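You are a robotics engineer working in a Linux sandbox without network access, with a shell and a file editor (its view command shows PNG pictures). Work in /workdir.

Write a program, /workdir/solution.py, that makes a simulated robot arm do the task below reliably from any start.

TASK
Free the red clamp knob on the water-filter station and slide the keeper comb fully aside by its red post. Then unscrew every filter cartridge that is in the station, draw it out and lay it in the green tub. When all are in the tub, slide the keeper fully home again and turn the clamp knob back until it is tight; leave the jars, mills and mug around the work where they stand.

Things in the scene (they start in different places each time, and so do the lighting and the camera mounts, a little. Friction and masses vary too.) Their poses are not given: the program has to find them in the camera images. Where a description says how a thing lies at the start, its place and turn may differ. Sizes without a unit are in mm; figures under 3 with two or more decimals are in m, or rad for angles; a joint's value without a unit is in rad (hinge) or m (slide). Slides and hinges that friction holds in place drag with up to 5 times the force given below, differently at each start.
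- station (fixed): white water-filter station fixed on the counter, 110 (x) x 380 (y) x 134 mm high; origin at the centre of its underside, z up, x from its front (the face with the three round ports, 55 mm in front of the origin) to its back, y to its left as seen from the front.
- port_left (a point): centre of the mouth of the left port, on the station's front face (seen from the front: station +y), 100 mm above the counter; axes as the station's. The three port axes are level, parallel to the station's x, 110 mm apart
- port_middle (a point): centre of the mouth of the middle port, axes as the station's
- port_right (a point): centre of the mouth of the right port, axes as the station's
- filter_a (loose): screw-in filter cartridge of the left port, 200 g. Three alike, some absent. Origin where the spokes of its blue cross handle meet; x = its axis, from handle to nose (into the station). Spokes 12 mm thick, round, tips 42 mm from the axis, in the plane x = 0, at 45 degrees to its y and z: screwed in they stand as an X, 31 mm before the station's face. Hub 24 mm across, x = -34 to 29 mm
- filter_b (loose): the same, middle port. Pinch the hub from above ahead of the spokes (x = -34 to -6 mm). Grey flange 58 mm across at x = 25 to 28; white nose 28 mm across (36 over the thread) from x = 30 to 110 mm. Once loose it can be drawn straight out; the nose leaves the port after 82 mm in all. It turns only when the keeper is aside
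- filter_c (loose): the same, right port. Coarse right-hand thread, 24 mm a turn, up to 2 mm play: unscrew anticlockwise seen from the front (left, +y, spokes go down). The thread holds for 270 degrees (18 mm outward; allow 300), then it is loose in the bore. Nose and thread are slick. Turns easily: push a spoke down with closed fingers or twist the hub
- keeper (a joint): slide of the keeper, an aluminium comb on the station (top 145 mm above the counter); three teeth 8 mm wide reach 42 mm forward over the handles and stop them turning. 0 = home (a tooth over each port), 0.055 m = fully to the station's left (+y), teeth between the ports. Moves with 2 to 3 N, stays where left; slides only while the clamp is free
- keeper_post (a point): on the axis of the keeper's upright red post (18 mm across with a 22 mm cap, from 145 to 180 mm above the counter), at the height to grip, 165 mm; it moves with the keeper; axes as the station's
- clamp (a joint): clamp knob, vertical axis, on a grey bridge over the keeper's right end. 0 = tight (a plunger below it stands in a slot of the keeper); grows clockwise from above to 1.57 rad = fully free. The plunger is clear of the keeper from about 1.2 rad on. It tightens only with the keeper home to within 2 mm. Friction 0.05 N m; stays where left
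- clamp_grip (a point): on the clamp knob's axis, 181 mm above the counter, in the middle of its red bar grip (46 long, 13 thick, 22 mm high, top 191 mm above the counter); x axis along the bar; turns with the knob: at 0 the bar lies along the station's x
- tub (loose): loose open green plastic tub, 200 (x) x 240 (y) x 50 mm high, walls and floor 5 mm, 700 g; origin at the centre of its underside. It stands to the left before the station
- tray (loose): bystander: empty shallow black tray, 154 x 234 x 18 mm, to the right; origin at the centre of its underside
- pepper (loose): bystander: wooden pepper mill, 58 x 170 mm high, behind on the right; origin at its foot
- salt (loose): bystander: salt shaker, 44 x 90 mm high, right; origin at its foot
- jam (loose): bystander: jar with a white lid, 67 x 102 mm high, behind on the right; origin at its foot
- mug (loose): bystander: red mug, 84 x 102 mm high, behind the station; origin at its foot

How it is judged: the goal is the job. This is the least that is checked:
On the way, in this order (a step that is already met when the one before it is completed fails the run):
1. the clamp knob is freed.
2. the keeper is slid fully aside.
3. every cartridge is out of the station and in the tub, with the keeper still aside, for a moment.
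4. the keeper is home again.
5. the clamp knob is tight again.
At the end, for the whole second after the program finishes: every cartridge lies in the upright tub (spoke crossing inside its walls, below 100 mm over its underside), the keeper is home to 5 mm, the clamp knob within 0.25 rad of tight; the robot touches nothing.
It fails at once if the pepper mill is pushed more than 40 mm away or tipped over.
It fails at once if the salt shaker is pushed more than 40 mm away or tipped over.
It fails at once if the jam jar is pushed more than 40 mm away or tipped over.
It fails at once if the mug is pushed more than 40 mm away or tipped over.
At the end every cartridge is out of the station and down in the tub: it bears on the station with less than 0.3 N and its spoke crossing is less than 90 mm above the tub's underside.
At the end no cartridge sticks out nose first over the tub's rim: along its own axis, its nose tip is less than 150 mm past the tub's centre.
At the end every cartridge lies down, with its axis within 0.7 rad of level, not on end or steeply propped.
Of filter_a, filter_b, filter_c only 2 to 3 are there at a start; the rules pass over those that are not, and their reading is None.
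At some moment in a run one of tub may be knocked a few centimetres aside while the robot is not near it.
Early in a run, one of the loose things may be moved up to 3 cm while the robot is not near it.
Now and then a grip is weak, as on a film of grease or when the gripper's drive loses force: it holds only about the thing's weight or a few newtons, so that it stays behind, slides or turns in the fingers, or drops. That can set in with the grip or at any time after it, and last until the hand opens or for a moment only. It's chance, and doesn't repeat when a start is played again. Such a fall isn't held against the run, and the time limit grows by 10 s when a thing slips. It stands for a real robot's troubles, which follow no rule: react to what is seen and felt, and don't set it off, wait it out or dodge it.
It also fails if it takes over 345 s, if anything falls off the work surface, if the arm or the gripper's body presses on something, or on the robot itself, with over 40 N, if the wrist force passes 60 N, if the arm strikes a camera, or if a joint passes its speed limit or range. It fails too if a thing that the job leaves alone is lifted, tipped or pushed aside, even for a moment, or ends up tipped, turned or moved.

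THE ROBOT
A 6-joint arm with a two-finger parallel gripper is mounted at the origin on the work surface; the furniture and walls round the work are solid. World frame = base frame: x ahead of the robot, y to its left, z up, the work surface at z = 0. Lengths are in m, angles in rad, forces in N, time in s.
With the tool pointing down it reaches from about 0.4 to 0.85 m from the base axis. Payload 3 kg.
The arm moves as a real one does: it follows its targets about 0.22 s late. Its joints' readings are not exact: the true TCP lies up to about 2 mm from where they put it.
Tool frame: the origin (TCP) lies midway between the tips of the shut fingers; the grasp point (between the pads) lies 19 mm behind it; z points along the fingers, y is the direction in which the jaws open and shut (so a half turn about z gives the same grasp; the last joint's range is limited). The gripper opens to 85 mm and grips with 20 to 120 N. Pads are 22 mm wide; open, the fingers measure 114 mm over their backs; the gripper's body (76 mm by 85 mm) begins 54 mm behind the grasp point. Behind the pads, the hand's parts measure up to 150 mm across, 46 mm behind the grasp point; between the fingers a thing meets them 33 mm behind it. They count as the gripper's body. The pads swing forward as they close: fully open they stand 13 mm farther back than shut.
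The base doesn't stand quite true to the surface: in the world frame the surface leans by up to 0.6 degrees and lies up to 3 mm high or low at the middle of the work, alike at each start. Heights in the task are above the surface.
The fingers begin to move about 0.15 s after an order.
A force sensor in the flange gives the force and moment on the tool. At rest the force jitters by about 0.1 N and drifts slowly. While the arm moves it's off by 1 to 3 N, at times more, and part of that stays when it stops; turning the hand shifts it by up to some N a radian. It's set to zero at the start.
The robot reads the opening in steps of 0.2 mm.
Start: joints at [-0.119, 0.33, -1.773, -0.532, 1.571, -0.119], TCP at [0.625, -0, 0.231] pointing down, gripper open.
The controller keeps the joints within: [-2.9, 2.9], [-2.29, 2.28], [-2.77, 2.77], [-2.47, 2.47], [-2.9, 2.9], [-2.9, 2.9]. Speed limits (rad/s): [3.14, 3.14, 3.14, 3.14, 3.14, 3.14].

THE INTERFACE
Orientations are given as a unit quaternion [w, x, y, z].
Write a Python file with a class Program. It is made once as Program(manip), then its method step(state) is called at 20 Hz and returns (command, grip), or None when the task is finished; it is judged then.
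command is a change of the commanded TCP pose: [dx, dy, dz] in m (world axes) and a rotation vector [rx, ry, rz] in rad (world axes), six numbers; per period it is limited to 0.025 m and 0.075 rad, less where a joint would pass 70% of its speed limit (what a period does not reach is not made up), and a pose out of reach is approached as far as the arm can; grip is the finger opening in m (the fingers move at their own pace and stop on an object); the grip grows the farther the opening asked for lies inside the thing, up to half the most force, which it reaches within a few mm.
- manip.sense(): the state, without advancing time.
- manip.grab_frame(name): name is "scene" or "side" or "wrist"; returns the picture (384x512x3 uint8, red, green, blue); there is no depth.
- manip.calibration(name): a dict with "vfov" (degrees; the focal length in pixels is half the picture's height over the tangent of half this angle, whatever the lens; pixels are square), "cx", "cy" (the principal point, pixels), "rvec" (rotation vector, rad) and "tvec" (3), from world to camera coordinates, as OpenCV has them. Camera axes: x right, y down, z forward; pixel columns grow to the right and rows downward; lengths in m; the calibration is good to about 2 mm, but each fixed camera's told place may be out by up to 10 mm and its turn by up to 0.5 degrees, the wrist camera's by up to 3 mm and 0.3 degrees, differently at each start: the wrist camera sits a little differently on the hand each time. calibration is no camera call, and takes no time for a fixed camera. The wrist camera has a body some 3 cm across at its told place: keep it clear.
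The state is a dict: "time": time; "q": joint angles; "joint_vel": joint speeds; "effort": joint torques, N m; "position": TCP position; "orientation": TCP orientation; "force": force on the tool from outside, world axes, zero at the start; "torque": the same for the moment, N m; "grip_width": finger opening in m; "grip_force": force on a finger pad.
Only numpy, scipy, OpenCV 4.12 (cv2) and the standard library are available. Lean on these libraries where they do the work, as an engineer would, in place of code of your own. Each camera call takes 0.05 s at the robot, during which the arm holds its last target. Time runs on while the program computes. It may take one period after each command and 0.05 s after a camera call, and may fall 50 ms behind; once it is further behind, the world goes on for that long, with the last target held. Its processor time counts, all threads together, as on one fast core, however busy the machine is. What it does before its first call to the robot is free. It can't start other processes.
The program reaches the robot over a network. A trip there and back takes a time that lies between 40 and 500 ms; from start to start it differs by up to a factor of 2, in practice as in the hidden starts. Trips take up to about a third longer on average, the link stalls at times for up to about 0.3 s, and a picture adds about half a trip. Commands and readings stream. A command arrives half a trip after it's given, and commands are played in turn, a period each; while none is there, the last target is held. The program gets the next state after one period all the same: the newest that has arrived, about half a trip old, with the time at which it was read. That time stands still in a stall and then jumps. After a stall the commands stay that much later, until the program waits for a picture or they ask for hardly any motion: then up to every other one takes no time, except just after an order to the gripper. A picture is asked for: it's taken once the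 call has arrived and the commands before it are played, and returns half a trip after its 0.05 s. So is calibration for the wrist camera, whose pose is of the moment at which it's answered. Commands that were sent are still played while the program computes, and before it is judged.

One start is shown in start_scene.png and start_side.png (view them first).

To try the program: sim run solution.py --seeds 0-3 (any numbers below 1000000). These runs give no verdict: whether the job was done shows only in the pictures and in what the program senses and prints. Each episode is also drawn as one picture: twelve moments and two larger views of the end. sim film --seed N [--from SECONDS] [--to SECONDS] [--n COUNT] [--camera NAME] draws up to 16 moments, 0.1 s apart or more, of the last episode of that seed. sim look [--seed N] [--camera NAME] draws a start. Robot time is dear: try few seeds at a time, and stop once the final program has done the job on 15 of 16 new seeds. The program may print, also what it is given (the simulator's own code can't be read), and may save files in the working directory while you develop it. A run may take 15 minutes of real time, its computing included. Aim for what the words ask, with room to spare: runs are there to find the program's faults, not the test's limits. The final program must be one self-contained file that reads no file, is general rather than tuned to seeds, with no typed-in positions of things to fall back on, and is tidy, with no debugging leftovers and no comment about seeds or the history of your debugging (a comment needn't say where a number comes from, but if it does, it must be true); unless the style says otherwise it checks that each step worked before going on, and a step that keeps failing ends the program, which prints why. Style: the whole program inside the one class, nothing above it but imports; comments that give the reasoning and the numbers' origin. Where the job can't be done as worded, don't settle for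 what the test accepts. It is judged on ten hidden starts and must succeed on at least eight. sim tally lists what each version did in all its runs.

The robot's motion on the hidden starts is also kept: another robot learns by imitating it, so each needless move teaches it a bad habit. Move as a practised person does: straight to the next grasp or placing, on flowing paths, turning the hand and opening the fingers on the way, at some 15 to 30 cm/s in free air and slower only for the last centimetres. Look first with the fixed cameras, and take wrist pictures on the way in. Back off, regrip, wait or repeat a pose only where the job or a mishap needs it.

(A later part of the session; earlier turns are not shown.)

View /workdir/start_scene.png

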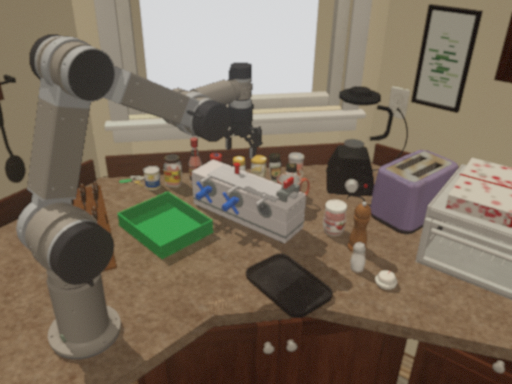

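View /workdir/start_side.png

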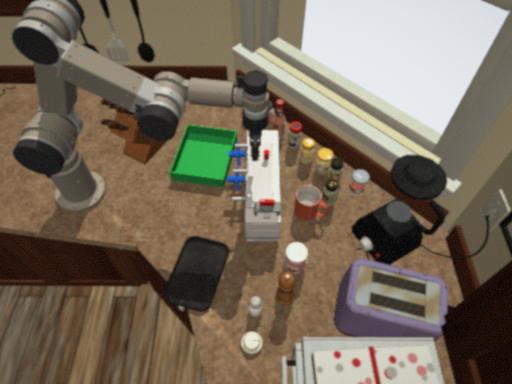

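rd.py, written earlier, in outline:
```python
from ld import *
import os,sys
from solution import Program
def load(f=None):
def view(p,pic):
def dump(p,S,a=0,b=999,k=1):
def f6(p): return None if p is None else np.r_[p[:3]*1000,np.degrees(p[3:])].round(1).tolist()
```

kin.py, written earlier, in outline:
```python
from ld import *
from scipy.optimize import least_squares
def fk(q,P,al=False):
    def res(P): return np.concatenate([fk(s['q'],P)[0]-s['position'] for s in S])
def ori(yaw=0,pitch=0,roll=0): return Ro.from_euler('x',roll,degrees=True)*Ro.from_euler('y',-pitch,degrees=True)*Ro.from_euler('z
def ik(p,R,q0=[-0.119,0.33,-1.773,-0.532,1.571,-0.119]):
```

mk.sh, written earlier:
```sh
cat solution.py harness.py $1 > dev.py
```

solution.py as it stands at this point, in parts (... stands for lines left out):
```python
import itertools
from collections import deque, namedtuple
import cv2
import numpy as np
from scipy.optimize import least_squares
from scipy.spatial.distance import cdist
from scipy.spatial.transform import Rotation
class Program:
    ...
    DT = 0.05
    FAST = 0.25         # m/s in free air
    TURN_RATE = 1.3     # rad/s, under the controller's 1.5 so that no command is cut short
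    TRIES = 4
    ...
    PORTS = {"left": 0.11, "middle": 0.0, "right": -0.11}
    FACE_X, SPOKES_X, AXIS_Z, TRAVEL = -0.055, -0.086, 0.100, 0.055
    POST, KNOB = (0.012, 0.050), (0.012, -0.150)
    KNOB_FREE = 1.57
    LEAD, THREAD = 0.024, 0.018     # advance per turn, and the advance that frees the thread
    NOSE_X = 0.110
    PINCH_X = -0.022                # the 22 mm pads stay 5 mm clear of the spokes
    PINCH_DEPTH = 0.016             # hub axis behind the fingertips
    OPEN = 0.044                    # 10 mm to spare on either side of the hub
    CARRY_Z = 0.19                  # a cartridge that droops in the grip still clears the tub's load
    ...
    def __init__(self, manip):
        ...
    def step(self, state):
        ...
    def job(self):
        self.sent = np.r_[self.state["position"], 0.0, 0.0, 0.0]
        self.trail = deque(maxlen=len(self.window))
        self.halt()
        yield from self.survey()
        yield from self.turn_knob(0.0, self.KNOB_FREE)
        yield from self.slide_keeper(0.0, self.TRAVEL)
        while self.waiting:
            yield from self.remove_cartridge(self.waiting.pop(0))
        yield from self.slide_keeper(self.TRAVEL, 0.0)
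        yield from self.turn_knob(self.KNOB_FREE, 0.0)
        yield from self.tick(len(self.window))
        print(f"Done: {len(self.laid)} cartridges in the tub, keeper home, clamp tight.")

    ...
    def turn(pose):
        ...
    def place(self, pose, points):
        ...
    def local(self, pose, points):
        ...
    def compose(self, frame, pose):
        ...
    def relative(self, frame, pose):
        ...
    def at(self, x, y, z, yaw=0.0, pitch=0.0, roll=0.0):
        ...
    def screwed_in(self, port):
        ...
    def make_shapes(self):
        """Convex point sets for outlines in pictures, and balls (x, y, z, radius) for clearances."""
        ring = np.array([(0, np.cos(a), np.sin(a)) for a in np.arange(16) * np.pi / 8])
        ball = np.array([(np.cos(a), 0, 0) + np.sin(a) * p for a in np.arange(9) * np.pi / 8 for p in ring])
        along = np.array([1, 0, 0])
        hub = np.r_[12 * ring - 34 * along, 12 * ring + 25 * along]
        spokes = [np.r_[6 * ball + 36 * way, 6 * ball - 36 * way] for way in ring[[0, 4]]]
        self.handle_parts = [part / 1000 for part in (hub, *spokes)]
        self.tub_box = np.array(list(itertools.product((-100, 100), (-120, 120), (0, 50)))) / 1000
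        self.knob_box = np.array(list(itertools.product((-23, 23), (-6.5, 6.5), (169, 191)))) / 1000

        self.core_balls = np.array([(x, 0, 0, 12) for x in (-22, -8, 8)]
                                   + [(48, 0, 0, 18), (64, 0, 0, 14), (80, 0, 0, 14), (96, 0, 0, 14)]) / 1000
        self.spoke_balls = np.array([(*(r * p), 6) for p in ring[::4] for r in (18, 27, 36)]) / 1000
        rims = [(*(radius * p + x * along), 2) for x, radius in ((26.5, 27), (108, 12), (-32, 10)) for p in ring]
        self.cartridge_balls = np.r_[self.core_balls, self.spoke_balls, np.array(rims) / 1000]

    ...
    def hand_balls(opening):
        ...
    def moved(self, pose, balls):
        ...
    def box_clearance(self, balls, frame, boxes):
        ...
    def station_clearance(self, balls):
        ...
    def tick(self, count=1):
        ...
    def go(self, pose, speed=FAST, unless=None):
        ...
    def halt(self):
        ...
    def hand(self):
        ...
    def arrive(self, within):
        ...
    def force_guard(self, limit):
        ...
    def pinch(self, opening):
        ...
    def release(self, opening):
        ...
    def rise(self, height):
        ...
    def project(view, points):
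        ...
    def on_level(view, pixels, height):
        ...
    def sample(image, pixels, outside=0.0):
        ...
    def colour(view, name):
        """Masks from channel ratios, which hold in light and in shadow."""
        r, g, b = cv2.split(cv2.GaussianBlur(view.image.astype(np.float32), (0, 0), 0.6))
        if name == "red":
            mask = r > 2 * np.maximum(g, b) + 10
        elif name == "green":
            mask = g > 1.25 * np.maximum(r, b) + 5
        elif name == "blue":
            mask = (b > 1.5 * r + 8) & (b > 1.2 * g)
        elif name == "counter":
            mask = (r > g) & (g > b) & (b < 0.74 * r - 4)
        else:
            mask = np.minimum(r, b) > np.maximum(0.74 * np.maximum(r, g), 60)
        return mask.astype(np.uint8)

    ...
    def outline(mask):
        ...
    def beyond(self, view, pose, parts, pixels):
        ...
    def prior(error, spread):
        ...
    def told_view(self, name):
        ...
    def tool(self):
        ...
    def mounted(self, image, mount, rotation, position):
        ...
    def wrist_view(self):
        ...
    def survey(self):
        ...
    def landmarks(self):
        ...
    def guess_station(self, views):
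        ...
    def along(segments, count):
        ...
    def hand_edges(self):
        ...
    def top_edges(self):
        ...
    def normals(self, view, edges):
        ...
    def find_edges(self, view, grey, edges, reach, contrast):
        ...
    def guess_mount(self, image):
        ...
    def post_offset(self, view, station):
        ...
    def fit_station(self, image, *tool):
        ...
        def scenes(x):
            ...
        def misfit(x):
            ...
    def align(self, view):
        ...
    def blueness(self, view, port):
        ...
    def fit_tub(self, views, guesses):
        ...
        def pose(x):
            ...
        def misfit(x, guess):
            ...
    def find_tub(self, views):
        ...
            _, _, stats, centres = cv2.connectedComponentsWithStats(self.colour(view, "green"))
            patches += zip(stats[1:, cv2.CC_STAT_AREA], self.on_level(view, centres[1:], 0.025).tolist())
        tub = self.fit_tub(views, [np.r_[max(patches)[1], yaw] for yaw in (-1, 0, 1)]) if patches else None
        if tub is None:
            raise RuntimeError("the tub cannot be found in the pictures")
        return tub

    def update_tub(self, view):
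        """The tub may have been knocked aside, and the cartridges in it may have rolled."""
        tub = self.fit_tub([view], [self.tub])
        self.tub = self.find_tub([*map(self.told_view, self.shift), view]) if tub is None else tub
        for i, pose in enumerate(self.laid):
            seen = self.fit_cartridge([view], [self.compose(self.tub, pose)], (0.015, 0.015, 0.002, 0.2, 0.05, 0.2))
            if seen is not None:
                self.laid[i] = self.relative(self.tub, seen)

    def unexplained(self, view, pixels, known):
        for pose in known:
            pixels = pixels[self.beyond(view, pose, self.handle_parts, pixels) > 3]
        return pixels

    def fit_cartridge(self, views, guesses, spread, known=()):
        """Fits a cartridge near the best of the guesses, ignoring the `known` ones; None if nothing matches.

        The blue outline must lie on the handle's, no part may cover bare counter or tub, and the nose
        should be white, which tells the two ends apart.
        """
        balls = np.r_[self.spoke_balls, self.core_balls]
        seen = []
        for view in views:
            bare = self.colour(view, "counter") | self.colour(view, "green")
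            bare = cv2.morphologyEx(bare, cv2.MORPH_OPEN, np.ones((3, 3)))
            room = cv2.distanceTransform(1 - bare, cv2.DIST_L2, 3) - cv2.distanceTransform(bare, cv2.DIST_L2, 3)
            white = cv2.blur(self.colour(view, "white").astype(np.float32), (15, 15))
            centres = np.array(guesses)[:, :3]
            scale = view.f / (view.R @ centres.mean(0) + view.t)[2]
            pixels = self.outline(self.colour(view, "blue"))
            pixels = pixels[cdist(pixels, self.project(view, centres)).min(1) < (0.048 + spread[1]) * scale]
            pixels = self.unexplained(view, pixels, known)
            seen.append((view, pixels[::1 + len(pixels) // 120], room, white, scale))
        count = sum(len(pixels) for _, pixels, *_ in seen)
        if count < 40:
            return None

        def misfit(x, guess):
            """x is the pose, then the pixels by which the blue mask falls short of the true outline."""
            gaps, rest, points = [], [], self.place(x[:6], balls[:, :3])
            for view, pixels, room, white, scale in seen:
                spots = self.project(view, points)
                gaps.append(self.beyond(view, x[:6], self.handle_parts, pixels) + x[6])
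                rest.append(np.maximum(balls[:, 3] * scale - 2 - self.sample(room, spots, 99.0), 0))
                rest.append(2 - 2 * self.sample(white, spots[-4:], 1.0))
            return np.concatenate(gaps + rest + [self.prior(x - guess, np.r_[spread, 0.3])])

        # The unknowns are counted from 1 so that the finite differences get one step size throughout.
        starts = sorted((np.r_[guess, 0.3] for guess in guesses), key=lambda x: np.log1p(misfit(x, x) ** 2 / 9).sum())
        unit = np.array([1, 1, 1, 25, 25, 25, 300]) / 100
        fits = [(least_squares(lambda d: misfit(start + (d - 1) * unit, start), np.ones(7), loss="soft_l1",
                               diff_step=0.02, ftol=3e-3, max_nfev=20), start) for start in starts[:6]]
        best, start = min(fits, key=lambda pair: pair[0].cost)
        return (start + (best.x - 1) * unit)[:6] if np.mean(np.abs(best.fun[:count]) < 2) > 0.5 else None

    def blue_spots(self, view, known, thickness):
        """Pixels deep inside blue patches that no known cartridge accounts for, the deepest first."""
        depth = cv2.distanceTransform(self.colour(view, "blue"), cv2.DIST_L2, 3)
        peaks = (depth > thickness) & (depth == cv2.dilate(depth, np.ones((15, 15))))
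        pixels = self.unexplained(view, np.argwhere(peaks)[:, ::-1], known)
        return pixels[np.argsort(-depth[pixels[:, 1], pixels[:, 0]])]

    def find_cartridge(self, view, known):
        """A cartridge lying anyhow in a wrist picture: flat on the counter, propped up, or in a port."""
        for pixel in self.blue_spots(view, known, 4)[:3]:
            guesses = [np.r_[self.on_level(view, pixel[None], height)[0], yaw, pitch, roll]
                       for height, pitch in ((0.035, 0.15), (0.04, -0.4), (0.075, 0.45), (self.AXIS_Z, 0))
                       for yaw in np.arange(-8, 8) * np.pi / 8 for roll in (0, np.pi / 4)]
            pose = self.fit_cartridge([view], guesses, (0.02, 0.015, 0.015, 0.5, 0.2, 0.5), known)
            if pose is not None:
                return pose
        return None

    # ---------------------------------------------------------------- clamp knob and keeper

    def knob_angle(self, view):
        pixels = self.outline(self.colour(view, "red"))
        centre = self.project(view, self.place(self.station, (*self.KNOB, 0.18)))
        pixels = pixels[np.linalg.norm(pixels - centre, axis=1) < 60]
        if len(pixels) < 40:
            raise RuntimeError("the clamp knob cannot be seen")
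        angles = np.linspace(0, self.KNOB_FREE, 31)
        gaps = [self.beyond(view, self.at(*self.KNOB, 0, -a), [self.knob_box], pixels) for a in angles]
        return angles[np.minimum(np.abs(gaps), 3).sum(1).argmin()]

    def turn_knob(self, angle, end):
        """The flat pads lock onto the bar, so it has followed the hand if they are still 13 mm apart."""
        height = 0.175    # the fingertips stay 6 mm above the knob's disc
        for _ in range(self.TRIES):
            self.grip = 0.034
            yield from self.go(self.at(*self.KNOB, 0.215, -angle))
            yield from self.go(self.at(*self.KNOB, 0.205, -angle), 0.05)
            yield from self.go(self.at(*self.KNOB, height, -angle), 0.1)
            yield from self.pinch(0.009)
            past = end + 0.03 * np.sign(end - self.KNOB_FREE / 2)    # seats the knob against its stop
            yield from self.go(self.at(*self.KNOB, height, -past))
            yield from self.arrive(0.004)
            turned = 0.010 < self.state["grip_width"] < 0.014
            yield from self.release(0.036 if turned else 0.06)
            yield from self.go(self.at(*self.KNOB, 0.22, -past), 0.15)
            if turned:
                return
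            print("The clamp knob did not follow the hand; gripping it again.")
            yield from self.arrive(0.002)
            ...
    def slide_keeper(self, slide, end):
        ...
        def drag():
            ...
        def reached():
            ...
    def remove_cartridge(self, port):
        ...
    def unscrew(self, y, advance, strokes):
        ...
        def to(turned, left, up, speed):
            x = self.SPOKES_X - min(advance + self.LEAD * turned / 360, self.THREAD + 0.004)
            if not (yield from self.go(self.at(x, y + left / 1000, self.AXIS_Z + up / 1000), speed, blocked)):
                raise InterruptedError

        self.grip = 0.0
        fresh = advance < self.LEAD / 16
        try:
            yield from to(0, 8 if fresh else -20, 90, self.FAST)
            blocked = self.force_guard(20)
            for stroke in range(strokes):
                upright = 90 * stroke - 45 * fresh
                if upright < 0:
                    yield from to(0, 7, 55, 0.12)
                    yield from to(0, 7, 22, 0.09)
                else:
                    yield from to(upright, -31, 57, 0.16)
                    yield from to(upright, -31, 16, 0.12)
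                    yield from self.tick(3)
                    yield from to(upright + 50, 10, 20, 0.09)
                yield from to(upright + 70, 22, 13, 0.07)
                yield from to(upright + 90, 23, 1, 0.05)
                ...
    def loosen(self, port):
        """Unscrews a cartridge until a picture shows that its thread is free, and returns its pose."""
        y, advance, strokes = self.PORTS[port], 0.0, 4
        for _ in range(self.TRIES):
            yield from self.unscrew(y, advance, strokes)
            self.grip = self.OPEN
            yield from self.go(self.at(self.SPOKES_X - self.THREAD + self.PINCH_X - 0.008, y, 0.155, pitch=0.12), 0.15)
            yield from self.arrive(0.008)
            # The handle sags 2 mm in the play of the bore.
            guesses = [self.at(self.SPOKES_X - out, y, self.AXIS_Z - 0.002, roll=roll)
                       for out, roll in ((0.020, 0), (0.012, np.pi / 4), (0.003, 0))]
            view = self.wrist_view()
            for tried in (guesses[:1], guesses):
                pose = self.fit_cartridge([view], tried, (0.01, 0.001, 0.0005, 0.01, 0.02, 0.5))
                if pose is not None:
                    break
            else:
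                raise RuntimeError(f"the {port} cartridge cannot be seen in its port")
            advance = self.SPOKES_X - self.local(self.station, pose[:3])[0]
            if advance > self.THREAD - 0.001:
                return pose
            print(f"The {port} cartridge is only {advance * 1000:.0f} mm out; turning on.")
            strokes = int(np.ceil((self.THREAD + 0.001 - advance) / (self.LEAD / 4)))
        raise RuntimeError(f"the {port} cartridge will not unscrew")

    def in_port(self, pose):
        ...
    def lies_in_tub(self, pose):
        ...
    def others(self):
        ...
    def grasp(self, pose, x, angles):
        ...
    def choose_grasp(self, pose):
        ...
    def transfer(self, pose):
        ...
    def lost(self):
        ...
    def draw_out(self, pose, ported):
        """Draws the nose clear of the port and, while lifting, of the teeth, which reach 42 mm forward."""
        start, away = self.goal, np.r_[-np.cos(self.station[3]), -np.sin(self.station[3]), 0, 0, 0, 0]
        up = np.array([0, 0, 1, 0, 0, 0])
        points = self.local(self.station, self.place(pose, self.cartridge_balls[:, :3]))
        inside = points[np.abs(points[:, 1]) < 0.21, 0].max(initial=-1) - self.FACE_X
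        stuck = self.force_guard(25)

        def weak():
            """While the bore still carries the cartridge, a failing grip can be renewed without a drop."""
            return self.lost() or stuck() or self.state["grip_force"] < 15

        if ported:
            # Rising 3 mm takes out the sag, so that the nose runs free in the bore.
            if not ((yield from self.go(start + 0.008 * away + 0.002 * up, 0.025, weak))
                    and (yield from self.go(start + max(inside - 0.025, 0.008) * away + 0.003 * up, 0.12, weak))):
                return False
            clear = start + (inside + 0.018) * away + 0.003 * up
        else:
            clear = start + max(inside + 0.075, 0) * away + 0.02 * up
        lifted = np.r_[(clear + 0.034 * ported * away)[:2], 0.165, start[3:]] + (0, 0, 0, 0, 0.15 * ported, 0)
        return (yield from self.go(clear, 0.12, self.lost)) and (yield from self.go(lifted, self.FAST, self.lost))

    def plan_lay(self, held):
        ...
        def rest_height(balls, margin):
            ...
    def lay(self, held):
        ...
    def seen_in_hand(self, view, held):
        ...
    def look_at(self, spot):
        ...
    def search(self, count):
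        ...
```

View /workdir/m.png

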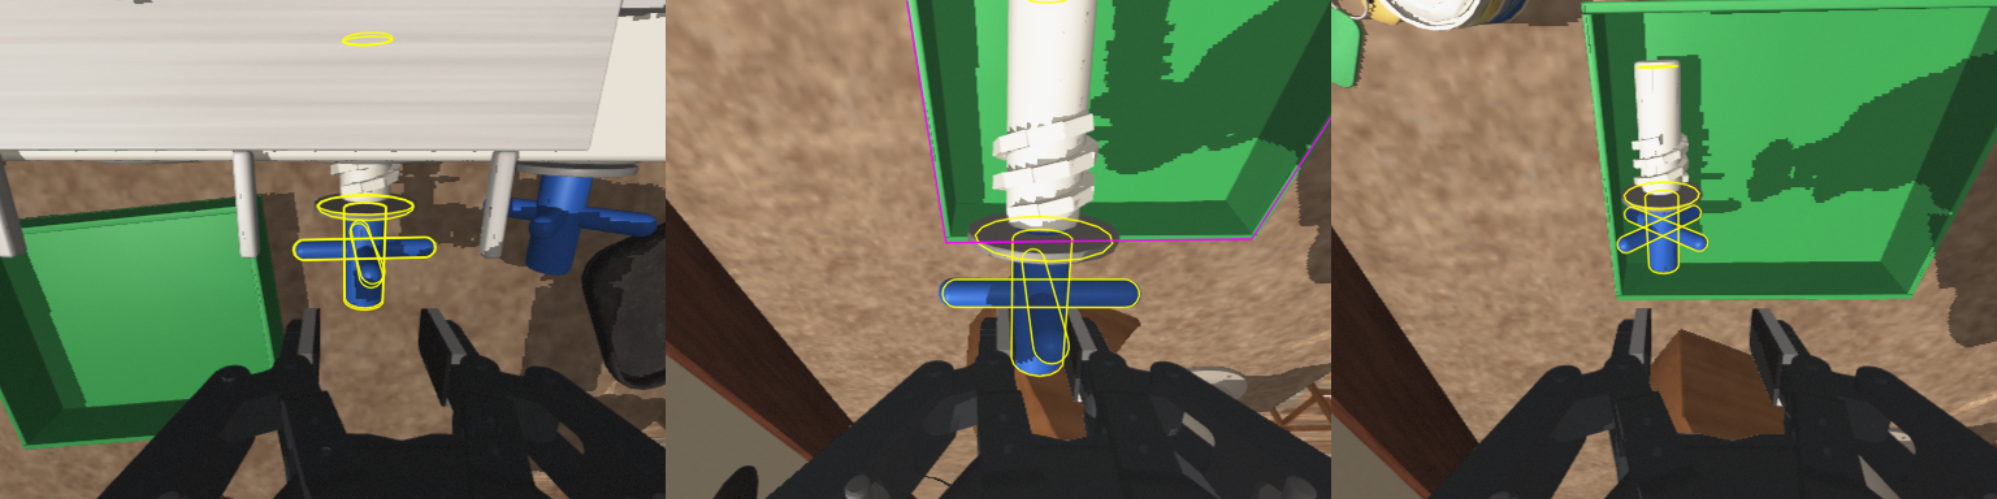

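```bash
cd /workdir; python3 - <<'E'
s=open('solution.py').read()
s=s.replace('''            # The handle sags 2 mm in the play of the bore.
            guesses = [self.at(self.SPOKES_X - out, y, self.AXIS_Z - 0.002, roll=roll)
                       for out, roll in ((0.020, 0), (0.012, np.pi / 4), (0.003, 0))]''','''            # In the play of the bore the handle sags, by some 5 mm once the thread is free.
            guesses = [self.at(self.SPOKES_X - out, y, self.AXIS_Z - out / 4, pitch=-3 * out, roll=roll)
                       for out, roll in ((0.020, 0), (0.012, np.pi / 4), (0.003, 0))]''')
s=s.replace("(0.01, 0.001, 0.0005, 0.01, 0.02, 0.5))","(0.01, 0.002, 0.0005, 0.02, 0.02, 0.5))")
s=s.replace("Rising 3 mm takes","Rising 5 mm takes").replace("0.008 * away + 0.002 * up","0.008 * away + 0.003 * up").replace("away + 0.003 * up, 0.12, weak","away + 0.005 * up, 0.12, weak").replace("0.018) * away + 0.003 * up","0.018) * away + 0.005 * up")
s=s.replace("yield from to(upright + 90, 23, 1, 0.05)","yield from to(upright + 90, *((23, 1) if upright < 180 else (26, -3)), 0.05)")
open('solution.py','w').write(s)
E
cat > chk.py <<'E'
from rd import *
from kin import fk,P as PP
import itertools
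K=np.concatenate([np.linspace((x,y,.3),(x+.035,y+.07,.215),8) for x,y in ((.132,.165),(.158,.149),(.184,.133))]+[np.linspace((.17,.26,.238),(.238,.22,.238),6)])
def clear(q):
    A=fk(q,PP,1)[2]; lat=np.array([-np.sin(q[0]),np.cos(q[0]),0]); d=K-A[2]; l=d@lat; r=np.linalg.norm(d-l[:,None]*lat,axis=1)
    f=lambda a,b,R:np.where((l>a)&(l<b),r-R,np.hypot(np.maximum(r-R,0),np.maximum(a-l,l-b)))
    return min(f(-.055,.03,.055).min(),f(.03,.11,.042).min())-.008,np.linalg.norm(A[2]-[0,0,.2755])
n=int(sys.argv[1]) if len(sys.argv)>1 else 1
for f in sorted(glob.glob('d/r_*.pkl'),key=os.path.getmtime)[-n:]:
    p,S,P=load(f); C=np.array([clear(s[0]['q']) for s in S[::2]]); i=C[:,0].argmin()
    cam=min(p.station_clearance(p.moved(np.r_[s[0]['position'],(Ro.from_quat(s[0]['orientation'],scalar_first=True)*Ro.from_euler('x',np.pi)).as_euler('ZYX')],np.array([[.08,.0174,.1424,.017]]))) for s in S[::2])
    key=lambda s:[w for w in s[3].split('/') if w in('turn_knob','slide_keeper','unscrew','loosen','transfer','draw_out','lay','search')][-1:] 
    o=[]
    for k,g in itertools.groupby(S,key):
        g=list(g); F=[np.linalg.norm(s[0]['force']) for s in g]
        if k: o.append('%s %.1fs %.0fN'%(k[0][:5],g[-1][0]['time']-g[0][0]['time'],max(F)))
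    print(f,'knife %.0f (%s) shoulder %.0f cam %.0f'%(C[i,0]*1000,S[2*i][3],C[:,1].min()*1000,cam*1000)); print('   ',' | '.join(o))
E
sh mk.sh; sim run dev.py --seeds 3; python3 chk.py
```

```text
seed 3: ran (79.71 s, 1.32 s of it while the program computed)
  peaks (forces smoothed over 0.04 s; joint_speed as a share of its limit): {'wrist_N': 27.73, 'joint_speed': 0.42}
  printed:
    /workdir/d/r_653_-6.pkl [653, -6, 1, 0, 0, 0] [400, 159, 1, -26, 0, 0] ['left', 'middle', 'right']
    21.0 left out [-21.5   2.1  -5.2] spin -1
       held [22, -1, 20, -2, -11, 0] [20, -1, 17, 0, -10, 2]  tub [399, 161, 1, -26, 0, 0]
       laid [-25, 76, 46, 12, 3, 46] []
    39.8 middle out [-22.5   0.9  -5.2] spin -0
       held [22, -1, 20, -1, -11, 0] [21, -1, 17, 0, -10, 2]  tub [373, 159, 1, -29, 0, 0]
       laid [-41, 35, 41, -5, 3, 47] [[-29, 77, 41, 11, 5, 44]]
    59.1 right out [-23.    0.8  -5.2] spin -0
       held [22, -1, 20, -2, -11, 0] [21, -1, 17, 0, -10, 2]  tub [374, 161, 1, -28, 0, 0]
       laid [-46, -16, 26, 2, -52, 47] [[-29, 77, 41, 11, 5, 44], [-41, 35, 41, -5, 3, 47]]
       grasp [326, 169, 27, -26, -52, 47] [359, 146, 73, -26, 26, -20]
       grasp [325, 169, 26, -11, -36, 36] [379, 164, 56, -11, 26, 20]
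    The right cartridge is not where it should be; looking for it.
       found 74.8 None
       found 77.7 None
       found 78.4 None
    Stopped: a cartridge was dropped and cannot be found
seed 3 drawn, picture: /workdir/pics/film_19_3.png
1 run
d/r_653_-6.pkl knife 12 (transfer/lay/lay/go) shoulder 235 cam 3
    turn_ 5.3s 28N | slide 5.0s 28N | unscr 9.4s 13N | loose 0.9s 2N | trans 2.1s 1N | draw_ 1.3s 12N | lay 3.9s 5N | unscr 10.3s 11N | loose 0.9s 3N | trans 2.0s 2N | draw_ 1.3s 11N | lay 4.4s 5N | unscr 10.6s 6N | loose 0.8s 2N | trans 2.0s 3N | draw_ 1.3s 14N | lay 4.7s 5N | trans 5.3s 6N | searc 5.6s 3N
```

```bash
cd /workdir; cp d/r_653_-6.pkl d/keep2.pkl; python3 -c "
from rd import *
p,S,P=load()
W=[x[1] for x in P if x[0]=='wrist'][1:13]
sv('m.png',np.vstack([np.hstack(W[i:i+3]) for i in (0,3,6,9)]))"
```

View /workdir/m.png

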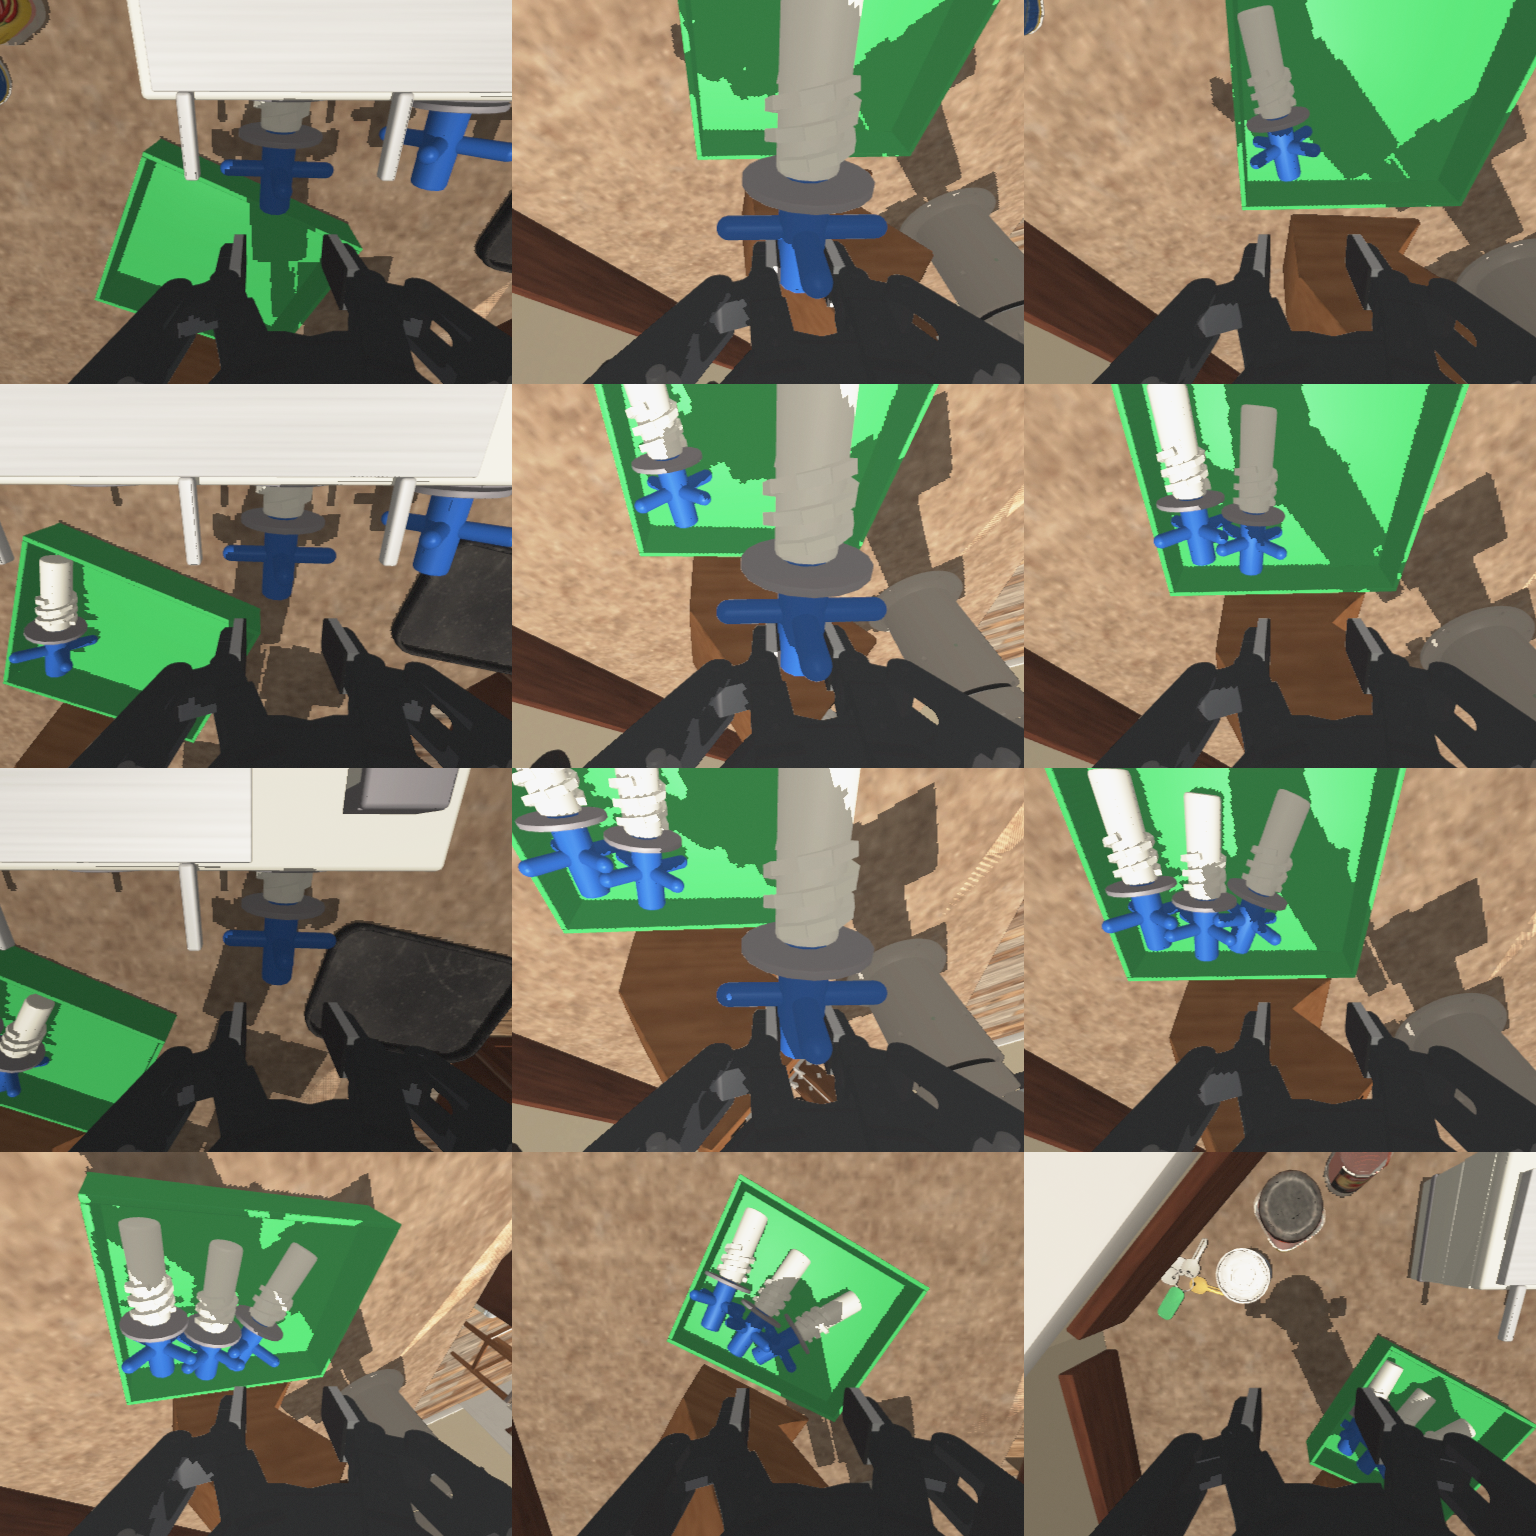

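```bash
cd /workdir; python3 - <<'E'
s=open('solution.py').read()
a=s.index("    def update_tub"); b=s.index("    # ---------------------------------------------------------------- clamp knob")
s=s[:a]+'''    def update_tub(self, view):
        """The tub may have been knocked aside since it was last seen."""
        tub = self.fit_tub([view], [self.tub])
        self.tub = self.find_tub([*map(self.told_view, self.shift), view]) if tub is None else tub

    def fit_cartridge(self, views, guesses, spread):
        """Refines the best of the guesses; None if nothing there looks like a handle.

        The blue outline must lie on the handle's, and no part may cover bare counter or tub.
        """
        balls, centres = np.r_[self.spoke_balls, self.core_balls], np.array(guesses)[:, :3]
        seen, lengths = [], []
        for view in views:
            bare = self.colour(view, "counter") | self.colour(view, "green")
            bare = cv2.morphologyEx(bare, cv2.MORPH_OPEN, np.ones((3, 3)))
            room = cv2.distanceTransform(1 - bare, cv2.DIST_L2, 3) - cv2.distanceTransform(bare, cv2.DIST_L2, 3)
            scale = view.f / (view.R @ centres.mean(0) + view.t)[2]
            pixels = self.outline(self.colour(view, "blue"))
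            pixels = pixels[cdist(pixels, self.project(view, centres)).min(1) < (0.046 + spread[1]) * scale]
            stride = 1 + len(pixels) // 140
            seen.append((view, pixels[::stride], room, scale))
            lengths += [stride / scale] * len(pixels[::stride])
        if len(lengths) < 40:
            return None

        def misfit(x, guess):
            """x is the pose, then the pixels by which the blue mask falls short of the true outline."""
            points = self.place(x[:6], balls[:, :3])
            gaps = [self.beyond(view, x[:6], self.handle_parts, pixels) + x[6] for view, pixels, _, _ in seen]
            covers = [np.maximum(balls[:, 3] * scale - 2 - self.sample(room, self.project(view, points), 99.0), 0)
                      for view, _, room, scale in seen]
            return np.concatenate(gaps + covers + [self.prior(x - guess, np.r_[spread, 0.3])])

        # The unknowns are counted from 1 so that the finite differences get one step size throughout.
        unit = np.array([1, 1, 1, 25, 25, 25, 300]) / 100
        fits = [(least_squares(lambda d: misfit(start + (d - 1) * unit, start), np.ones(7), loss="cauchy",
                               f_scale=1.5, diff_step=0.02, ftol=2e-3, max_nfev=25), start)
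                for start in np.c_[guesses, np.full(len(guesses), 0.3)]]
        best, start = min(fits, key=lambda pair: pair[0].cost)
        matched = np.dot(np.abs(best.fun[:len(lengths)]) < 1.5, lengths)    # m, of some 0.3 for a bare handle
        return (start + (best.x - 1) * unit)[:6] if matched > 0.13 else None

    def covered(self, view, poses):
        """Mask of what the given cartridges take up in a picture."""
        mask = np.zeros(view.image.shape[:2], np.uint8)
        for pose, part in itertools.product(poses, self.handle_parts + [self.nose_part]):
            corners = self.project(view, self.place(pose, part))
            cv2.fillConvexPoly(mask, cv2.convexHull(np.round(corners).astype(np.int32)), 1)
        return cv2.dilate(mask, np.ones((5, 5)))

    def blue_spots(self, view, known, thickness):
        """Pixels deep inside blue patches that no known cartridge accounts for, the deepest first."""
        depth = cv2.distanceTransform(self.colour(view, "blue") & (1 - self.covered(view, known)), cv2.DIST_L2, 3)
        pixels = np.argwhere((depth > thickness) & (depth == cv2.dilate(depth, np.ones((21, 21)))))[:, ::-1]
        return pixels[np.argsort(-depth[pixels[:, 1], pixels[:, 0]])]

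    def find_cartridge(self, view, known):
        """The clearest cartridge in a wrist picture besides the `known` ones, lying anyhow; None if there is none.

        Tries a blue-and-white template around each blue spot: lying flat, nose on the rim, handle on the
        rim, or level at the height of the ports. What the fingers or other cartridges hide counts as half.
        """
        spots = self.blue_spots(view, known, 3.5)[:4]
        if not len(spots):
            return None
        hidden = (self.covered(view, known) > 0) | (view.image.max(2) < 40)
        maps = {name: cv2.GaussianBlur(np.where(hidden, 0.5, self.colour(view, name)).astype(np.float32), (0, 0), 2)
                for name in ("blue", "white")}
        template = [("blue", 1.0, np.r_[self.spoke_balls[1::3, :3], self.spoke_balls[2::3, :3]] * 1000),
                    ("blue", 0.6, [(-28, 0, 0), (-15, 0, 0), (0, 0, 0)]),
                    ("blue", -0.2, [(-44, 0, 0)]),
                    ("white", 1.0, [(x, 0, 0) for x in (45, 60, 75, 90, 102)]),
                    ("white", -0.2, [(125, 0, 0), (85, 17, 17), (85, -17, -17), (85, 17, -17), (85, -17, 17)])]
        steps = np.array(list(itertools.product(np.arange(-3, 4) * 0.006, np.arange(-3, 4) * 0.006, [0])))
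        found = []
        for height, pitch, roll in ((0.036, 0.1, 0.78), (0.038, -0.3, 0.78), (0.075, 0.45, 0.78), (0.075, 0.45, 0),
                                    (0.095, -0.06, 0)):
            places = (self.on_level(view, spots, self.station[2] + height)[:, None] + steps).reshape(-1, 3)
            angles = np.array([(yaw, pitch, roll) for yaw in np.arange(-16, 16) * np.pi / 16])
            turns = Rotation.from_euler("ZYX", angles).as_matrix()
            score = 0
            for name, weight, points in template:
                points = np.einsum("aij,pj->api", turns, np.divide(points, 1000)).reshape(-1, 3)
                values = self.sample(maps[name], self.project(view, places[:, None] + points), 0.5)
                score = score + weight * values.reshape(len(places), len(angles), -1).mean(2)
            i, j = np.unravel_index(score.argmax(), score.shape)
            found.append((score[i, j], *places[i], *angles[j]))
        good = [guess for score, *guess in sorted(found, reverse=True)[:3] if score > max(1.75, max(found)[0] - 0.2)]
        return self.fit_cartridge([view], good, (0.006, 0.006, 0.008, 0.15, 0.12, 0.3)) if good else None

    def take_stock(self, view, count):
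        """Looks for `count` cartridges in and around the tub; notes those that lie well, returns the others."""
        waiting, poses = [self.screwed_in(port) for port in self.waiting], []
        while len(poses) < count and (pose := self.find_cartridge(view, waiting + poses)) is not None:
            poses.append(pose)
        self.laid = [self.relative(self.tub, pose) for pose in poses if self.lies_in_tub(pose)]
        return [pose for pose in poses if not self.lies_in_tub(pose)]

'''+s[b:]
s=s.replace("        self.tub_box =","        self.nose_part = np.r_[18 * ring + 30 * along, 15 * ring + 110 * along] / 1000\n        self.tub_box =")
s=s.replace("np.maximum(r, g), 60)","np.maximum(r, g), 45)")
open('solution.py','w').write(s)
E
cat > off2.py <<'E'
from rd import *
import time
p,S,P=load(sys.argv[1]); W=[x for x in P if x[0]=='wrist'][1:]; ims=[]
import solution
for i in eval(sys.argv[2]):
    v=view(p,W[i]); t=time.time(); poses=[]; tub=p.fit_tub([v],[p.tub]); tub=p.tub if tub is None else tub
    fc=Program.fit_cartridge
    while len(poses)<4 and (c:=p.find_cartridge(v,poses)) is not None: poses.append(c)
    print(i,round(time.time()-t,2),[f6(p.relative(tub,c)) for c in poses]); ims.append(drawc(p,v,poses,tub))
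while len(ims)%3: ims.append(ims[0]*0)
sv('m.png',cv2.resize(np.vstack([np.hstack(ims[i:i+3]) for i in range(0,len(ims),3)]),None,fx=1.25,fy=1.25))
E
OMP_NUM_THREADS=1 python3 off2.py d/keep2.pkl "[0,2,3,4,5,7,8,9,10]"
```

View /workdir/m.png

```text
0 0.46 [[152.0, 13.6, 94.2, 23.8, -4.5, 1.3], [222.7, -88.8, 86.2, -1.3, 30.7, 46.5]]
2 0.15 [[-23.6, 75.8, 48.6, 12.1, 2.5, 46.2]]
3 0.4 [[200.6, -85.7, 94.2, 25.0, -4.7, -1.1], [271.9, -187.9, 86.0, -0.4, 31.1, 48.9], [-35.8, 77.9, 34.5, 10.8, 3.1, 44.8]]
4 0.16 []
5 0.24 [[-58.0, 24.9, 49.1, -7.6, 3.1, 46.2], [-45.7, 75.7, 45.7, 0.4, 3.5, 46.6]]
7 0.2 []
8 0.16 []
9 0.1 []
10 0.15 []
```

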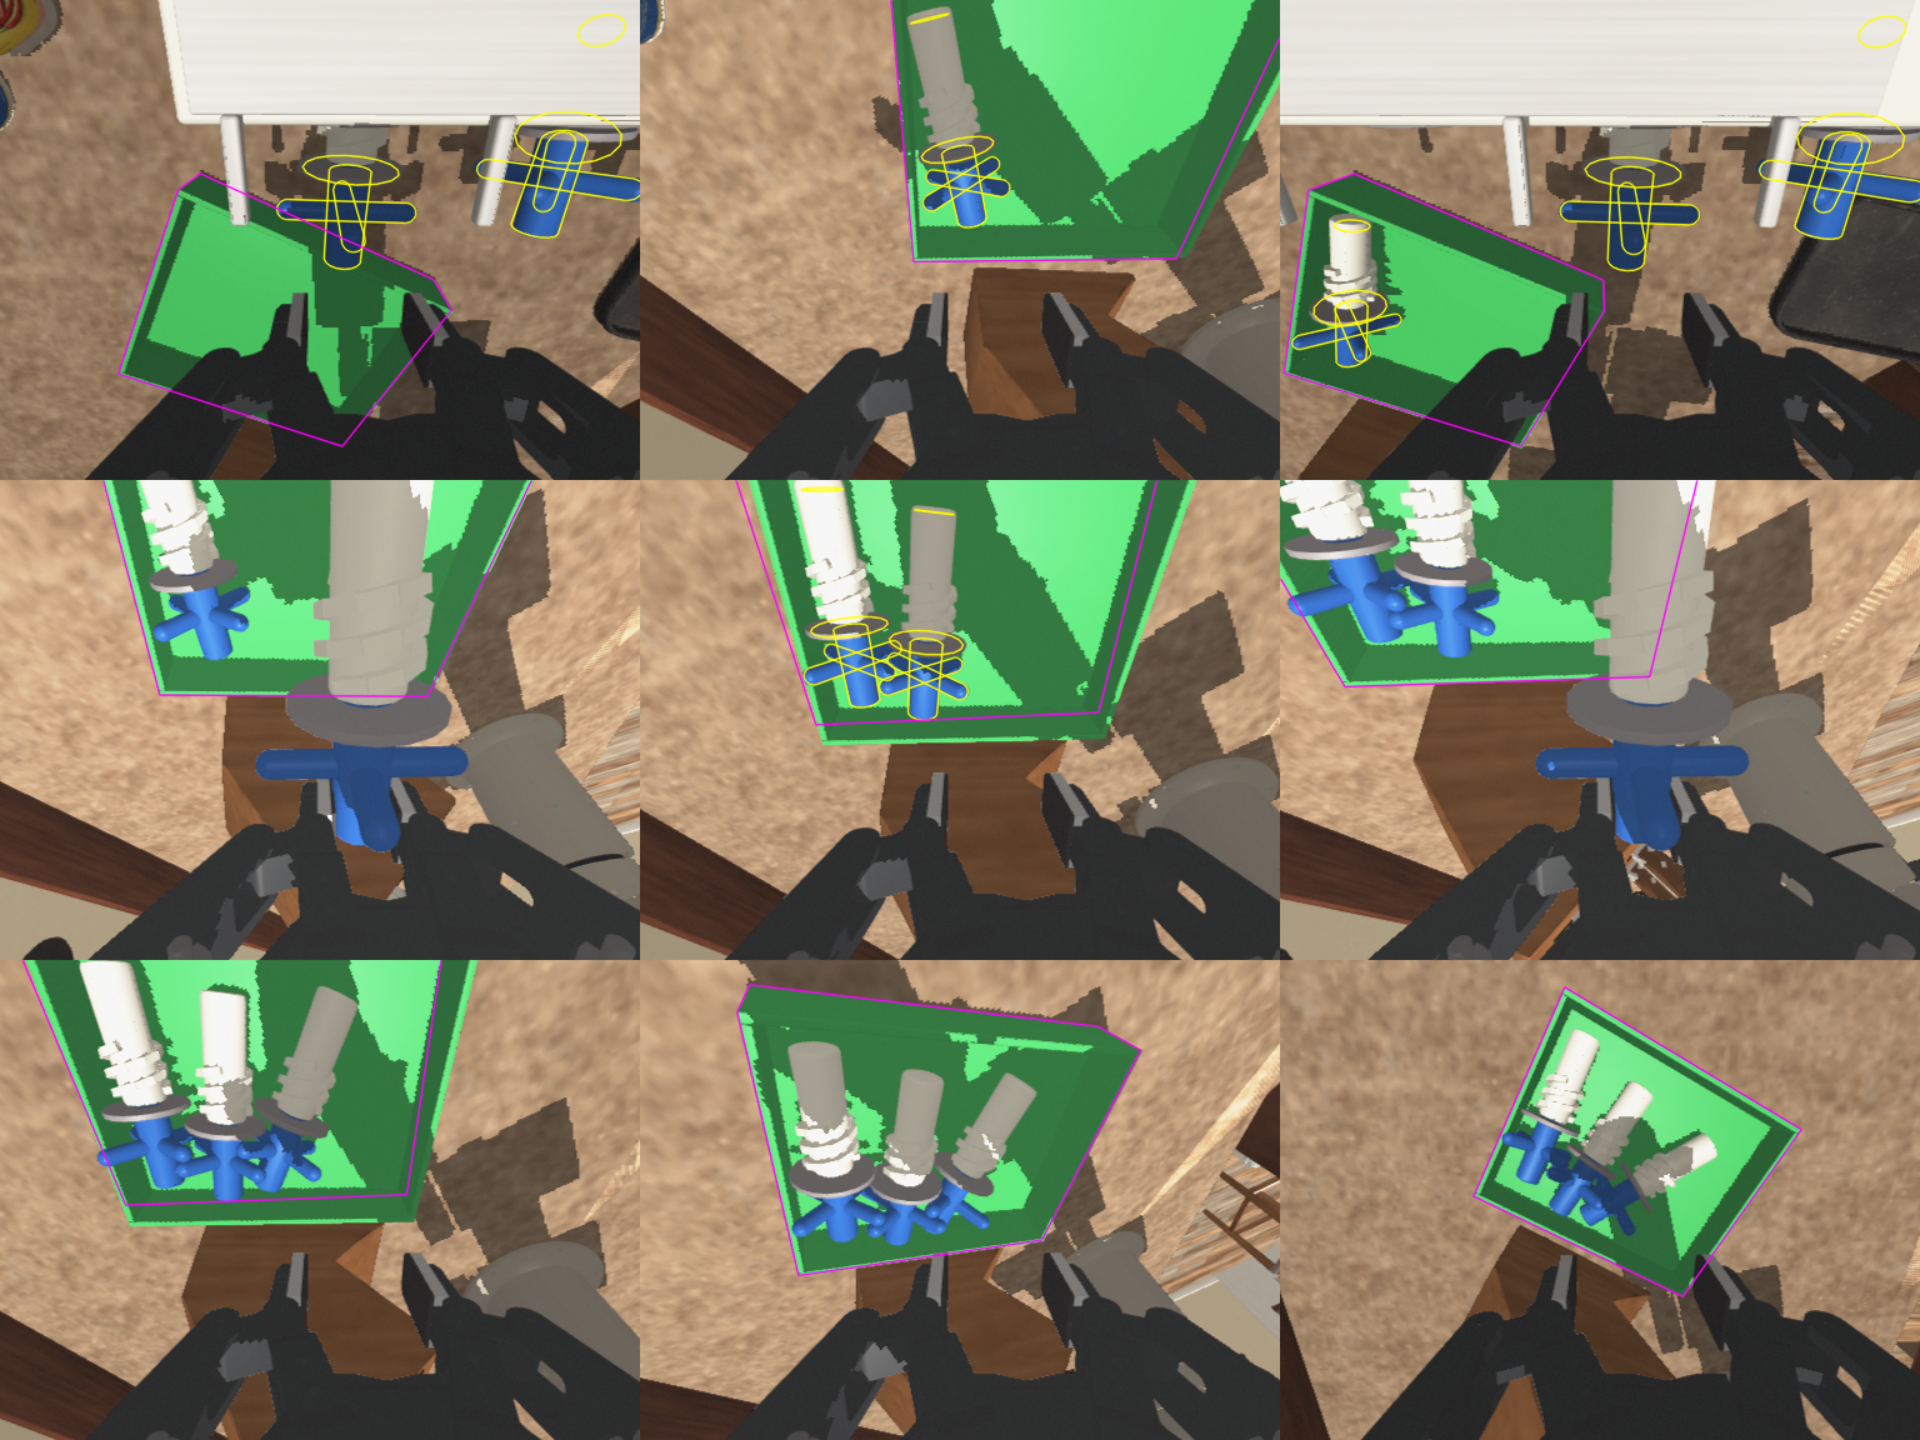

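```bash
cd /workdir; cp solution.py /tmp/s.bak; sed -i 's/^        good = \[guess for score/        print(np.round(np.array(found)[:,0],2))\n&/; s/^        return (start + (best.x - 1) \* unit)\[:6\] if matched/        print("m",round(matched,3),best.nfev)\n&/' solution.py; OMP_NUM_THREADS=1 python3 off2.py d/keep2.pkl "[2,4,5,7,8,9,10]"; cp /tmp/s.bak solution.py
cat > dl.py <<'E'
from rd import *
p,S,P=load('d/keep2.pkl'); W=[x for x in P if x[0]=='wrist'][1:]
T=np.array([s[0]['time'] for s in S]); X=np.array([s[0]['position'] for s in S])
for i,tub in ((2,(.399,.161,-26)),(5,(.373,.159,-29)),(8,(.374,.161,-28))):
    st=W[i][2]; k=np.searchsorted(T,st['time']-1e-6); print(T[k-3:k+2],st['time'],(X[k-3:k+2,2]*1000).round(1),st['position'][2])
    a=S[k-1][0]
    for w in np.arange(0,1.01,.2):
        q=Ro.from_quat(a['orientation']*w+st['orientation']*(1-w),scalar_first=True)
        v=p.mounted(W[i][1],p.mount,q.as_matrix(),a['position']*w+st['position']*(1-w)); print(round(w,1),round(v.t[2],4),f6(p.fit_tub([v],[p.tub])))
E
python3 dl.py
```

```text
[2.5  1.97 2.19 2.11 1.97]
m 0.228 8
[1.29 1.37 1.31 1.28 1.26]
2 0.15 [[-23.6, 75.8, 48.6, 12.1, 2.5, 46.2]]
[2.29 2.38 2.42 2.43 2.45]
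m 0.077 18
4 0.16 []
[2.49 2.15 2.36 2.33 2.12]
m 0.188 9
[2.44 2.03 2.23 2.25 1.99]
m 0.189 11
5 0.25 [[-58.0, 24.9, 49.1, -7.6, 3.1, 46.2], [-45.7, 75.7, 45.7, 0.4, 3.5, 46.6]]
[2.27 2.38 2.42 2.43 2.45]
m 0.059 18
7 0.22 []
[2.5  2.31 2.48 2.54 2.17]
m 0.093 17
8 0.17 []
[2.25 2.01 2.01 2.03 1.81]
m 0.122 9
9 0.11 []
[2.51 2.39 2.47 2.55 2.24]
m 0.096 11
10 0.16 []
[28.1167 28.1833 28.225  28.55   28.5917] 28.45 [116.5 130.7 139.7 183.9 185.6] 0.17702733037978197
0.0 0.4612 [399.3, 165.6, 0.7, -25.5, 0.0, 0.0]
0.2 0.4623 [400.3, 162.1, 0.7, -25.6, 0.0, 0.0]
0.4 0.4633 [401.7, 158.7, 0.7, -25.6, 0.0, 0.0]
0.6 0.4643 [403.6, 155.8, 0.8, -25.9, 0.0, 0.0]
0.8 0.4654 [405.8, 152.5, 0.8, -25.9, 0.0, 0.0]
1.0 0.4664 [408.5, 149.3, 0.8, -25.8, 0.0, 0.0]
[47.3167 47.3583 47.4    47.75   47.8083] 47.6083 [121.1 129.7 138.2 184.1 186.1] 0.17390777341013072
0.0 0.4397 None
0.2 0.4393 None
0.4 0.4388 [376.1, 155.2, 0.7, -28.2, 0.0, 0.0]
0.6 0.4384 None
0.8 0.438 None
1.0 0.4377 None
[67.0417 67.1083 67.15   67.4583 67.4583] 67.3667 [116.1 130.5 139.4 183.8 183.8] 0.1767050502448777
0.0 0.4393 None
0.2 0.4382 None
0.4 0.4371 [374.9, 155.2, 0.7, -28.3, 0.0, 0.0]
0.6 0.436 None
0.8 0.4349 None
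1.0 0.4339 None
```

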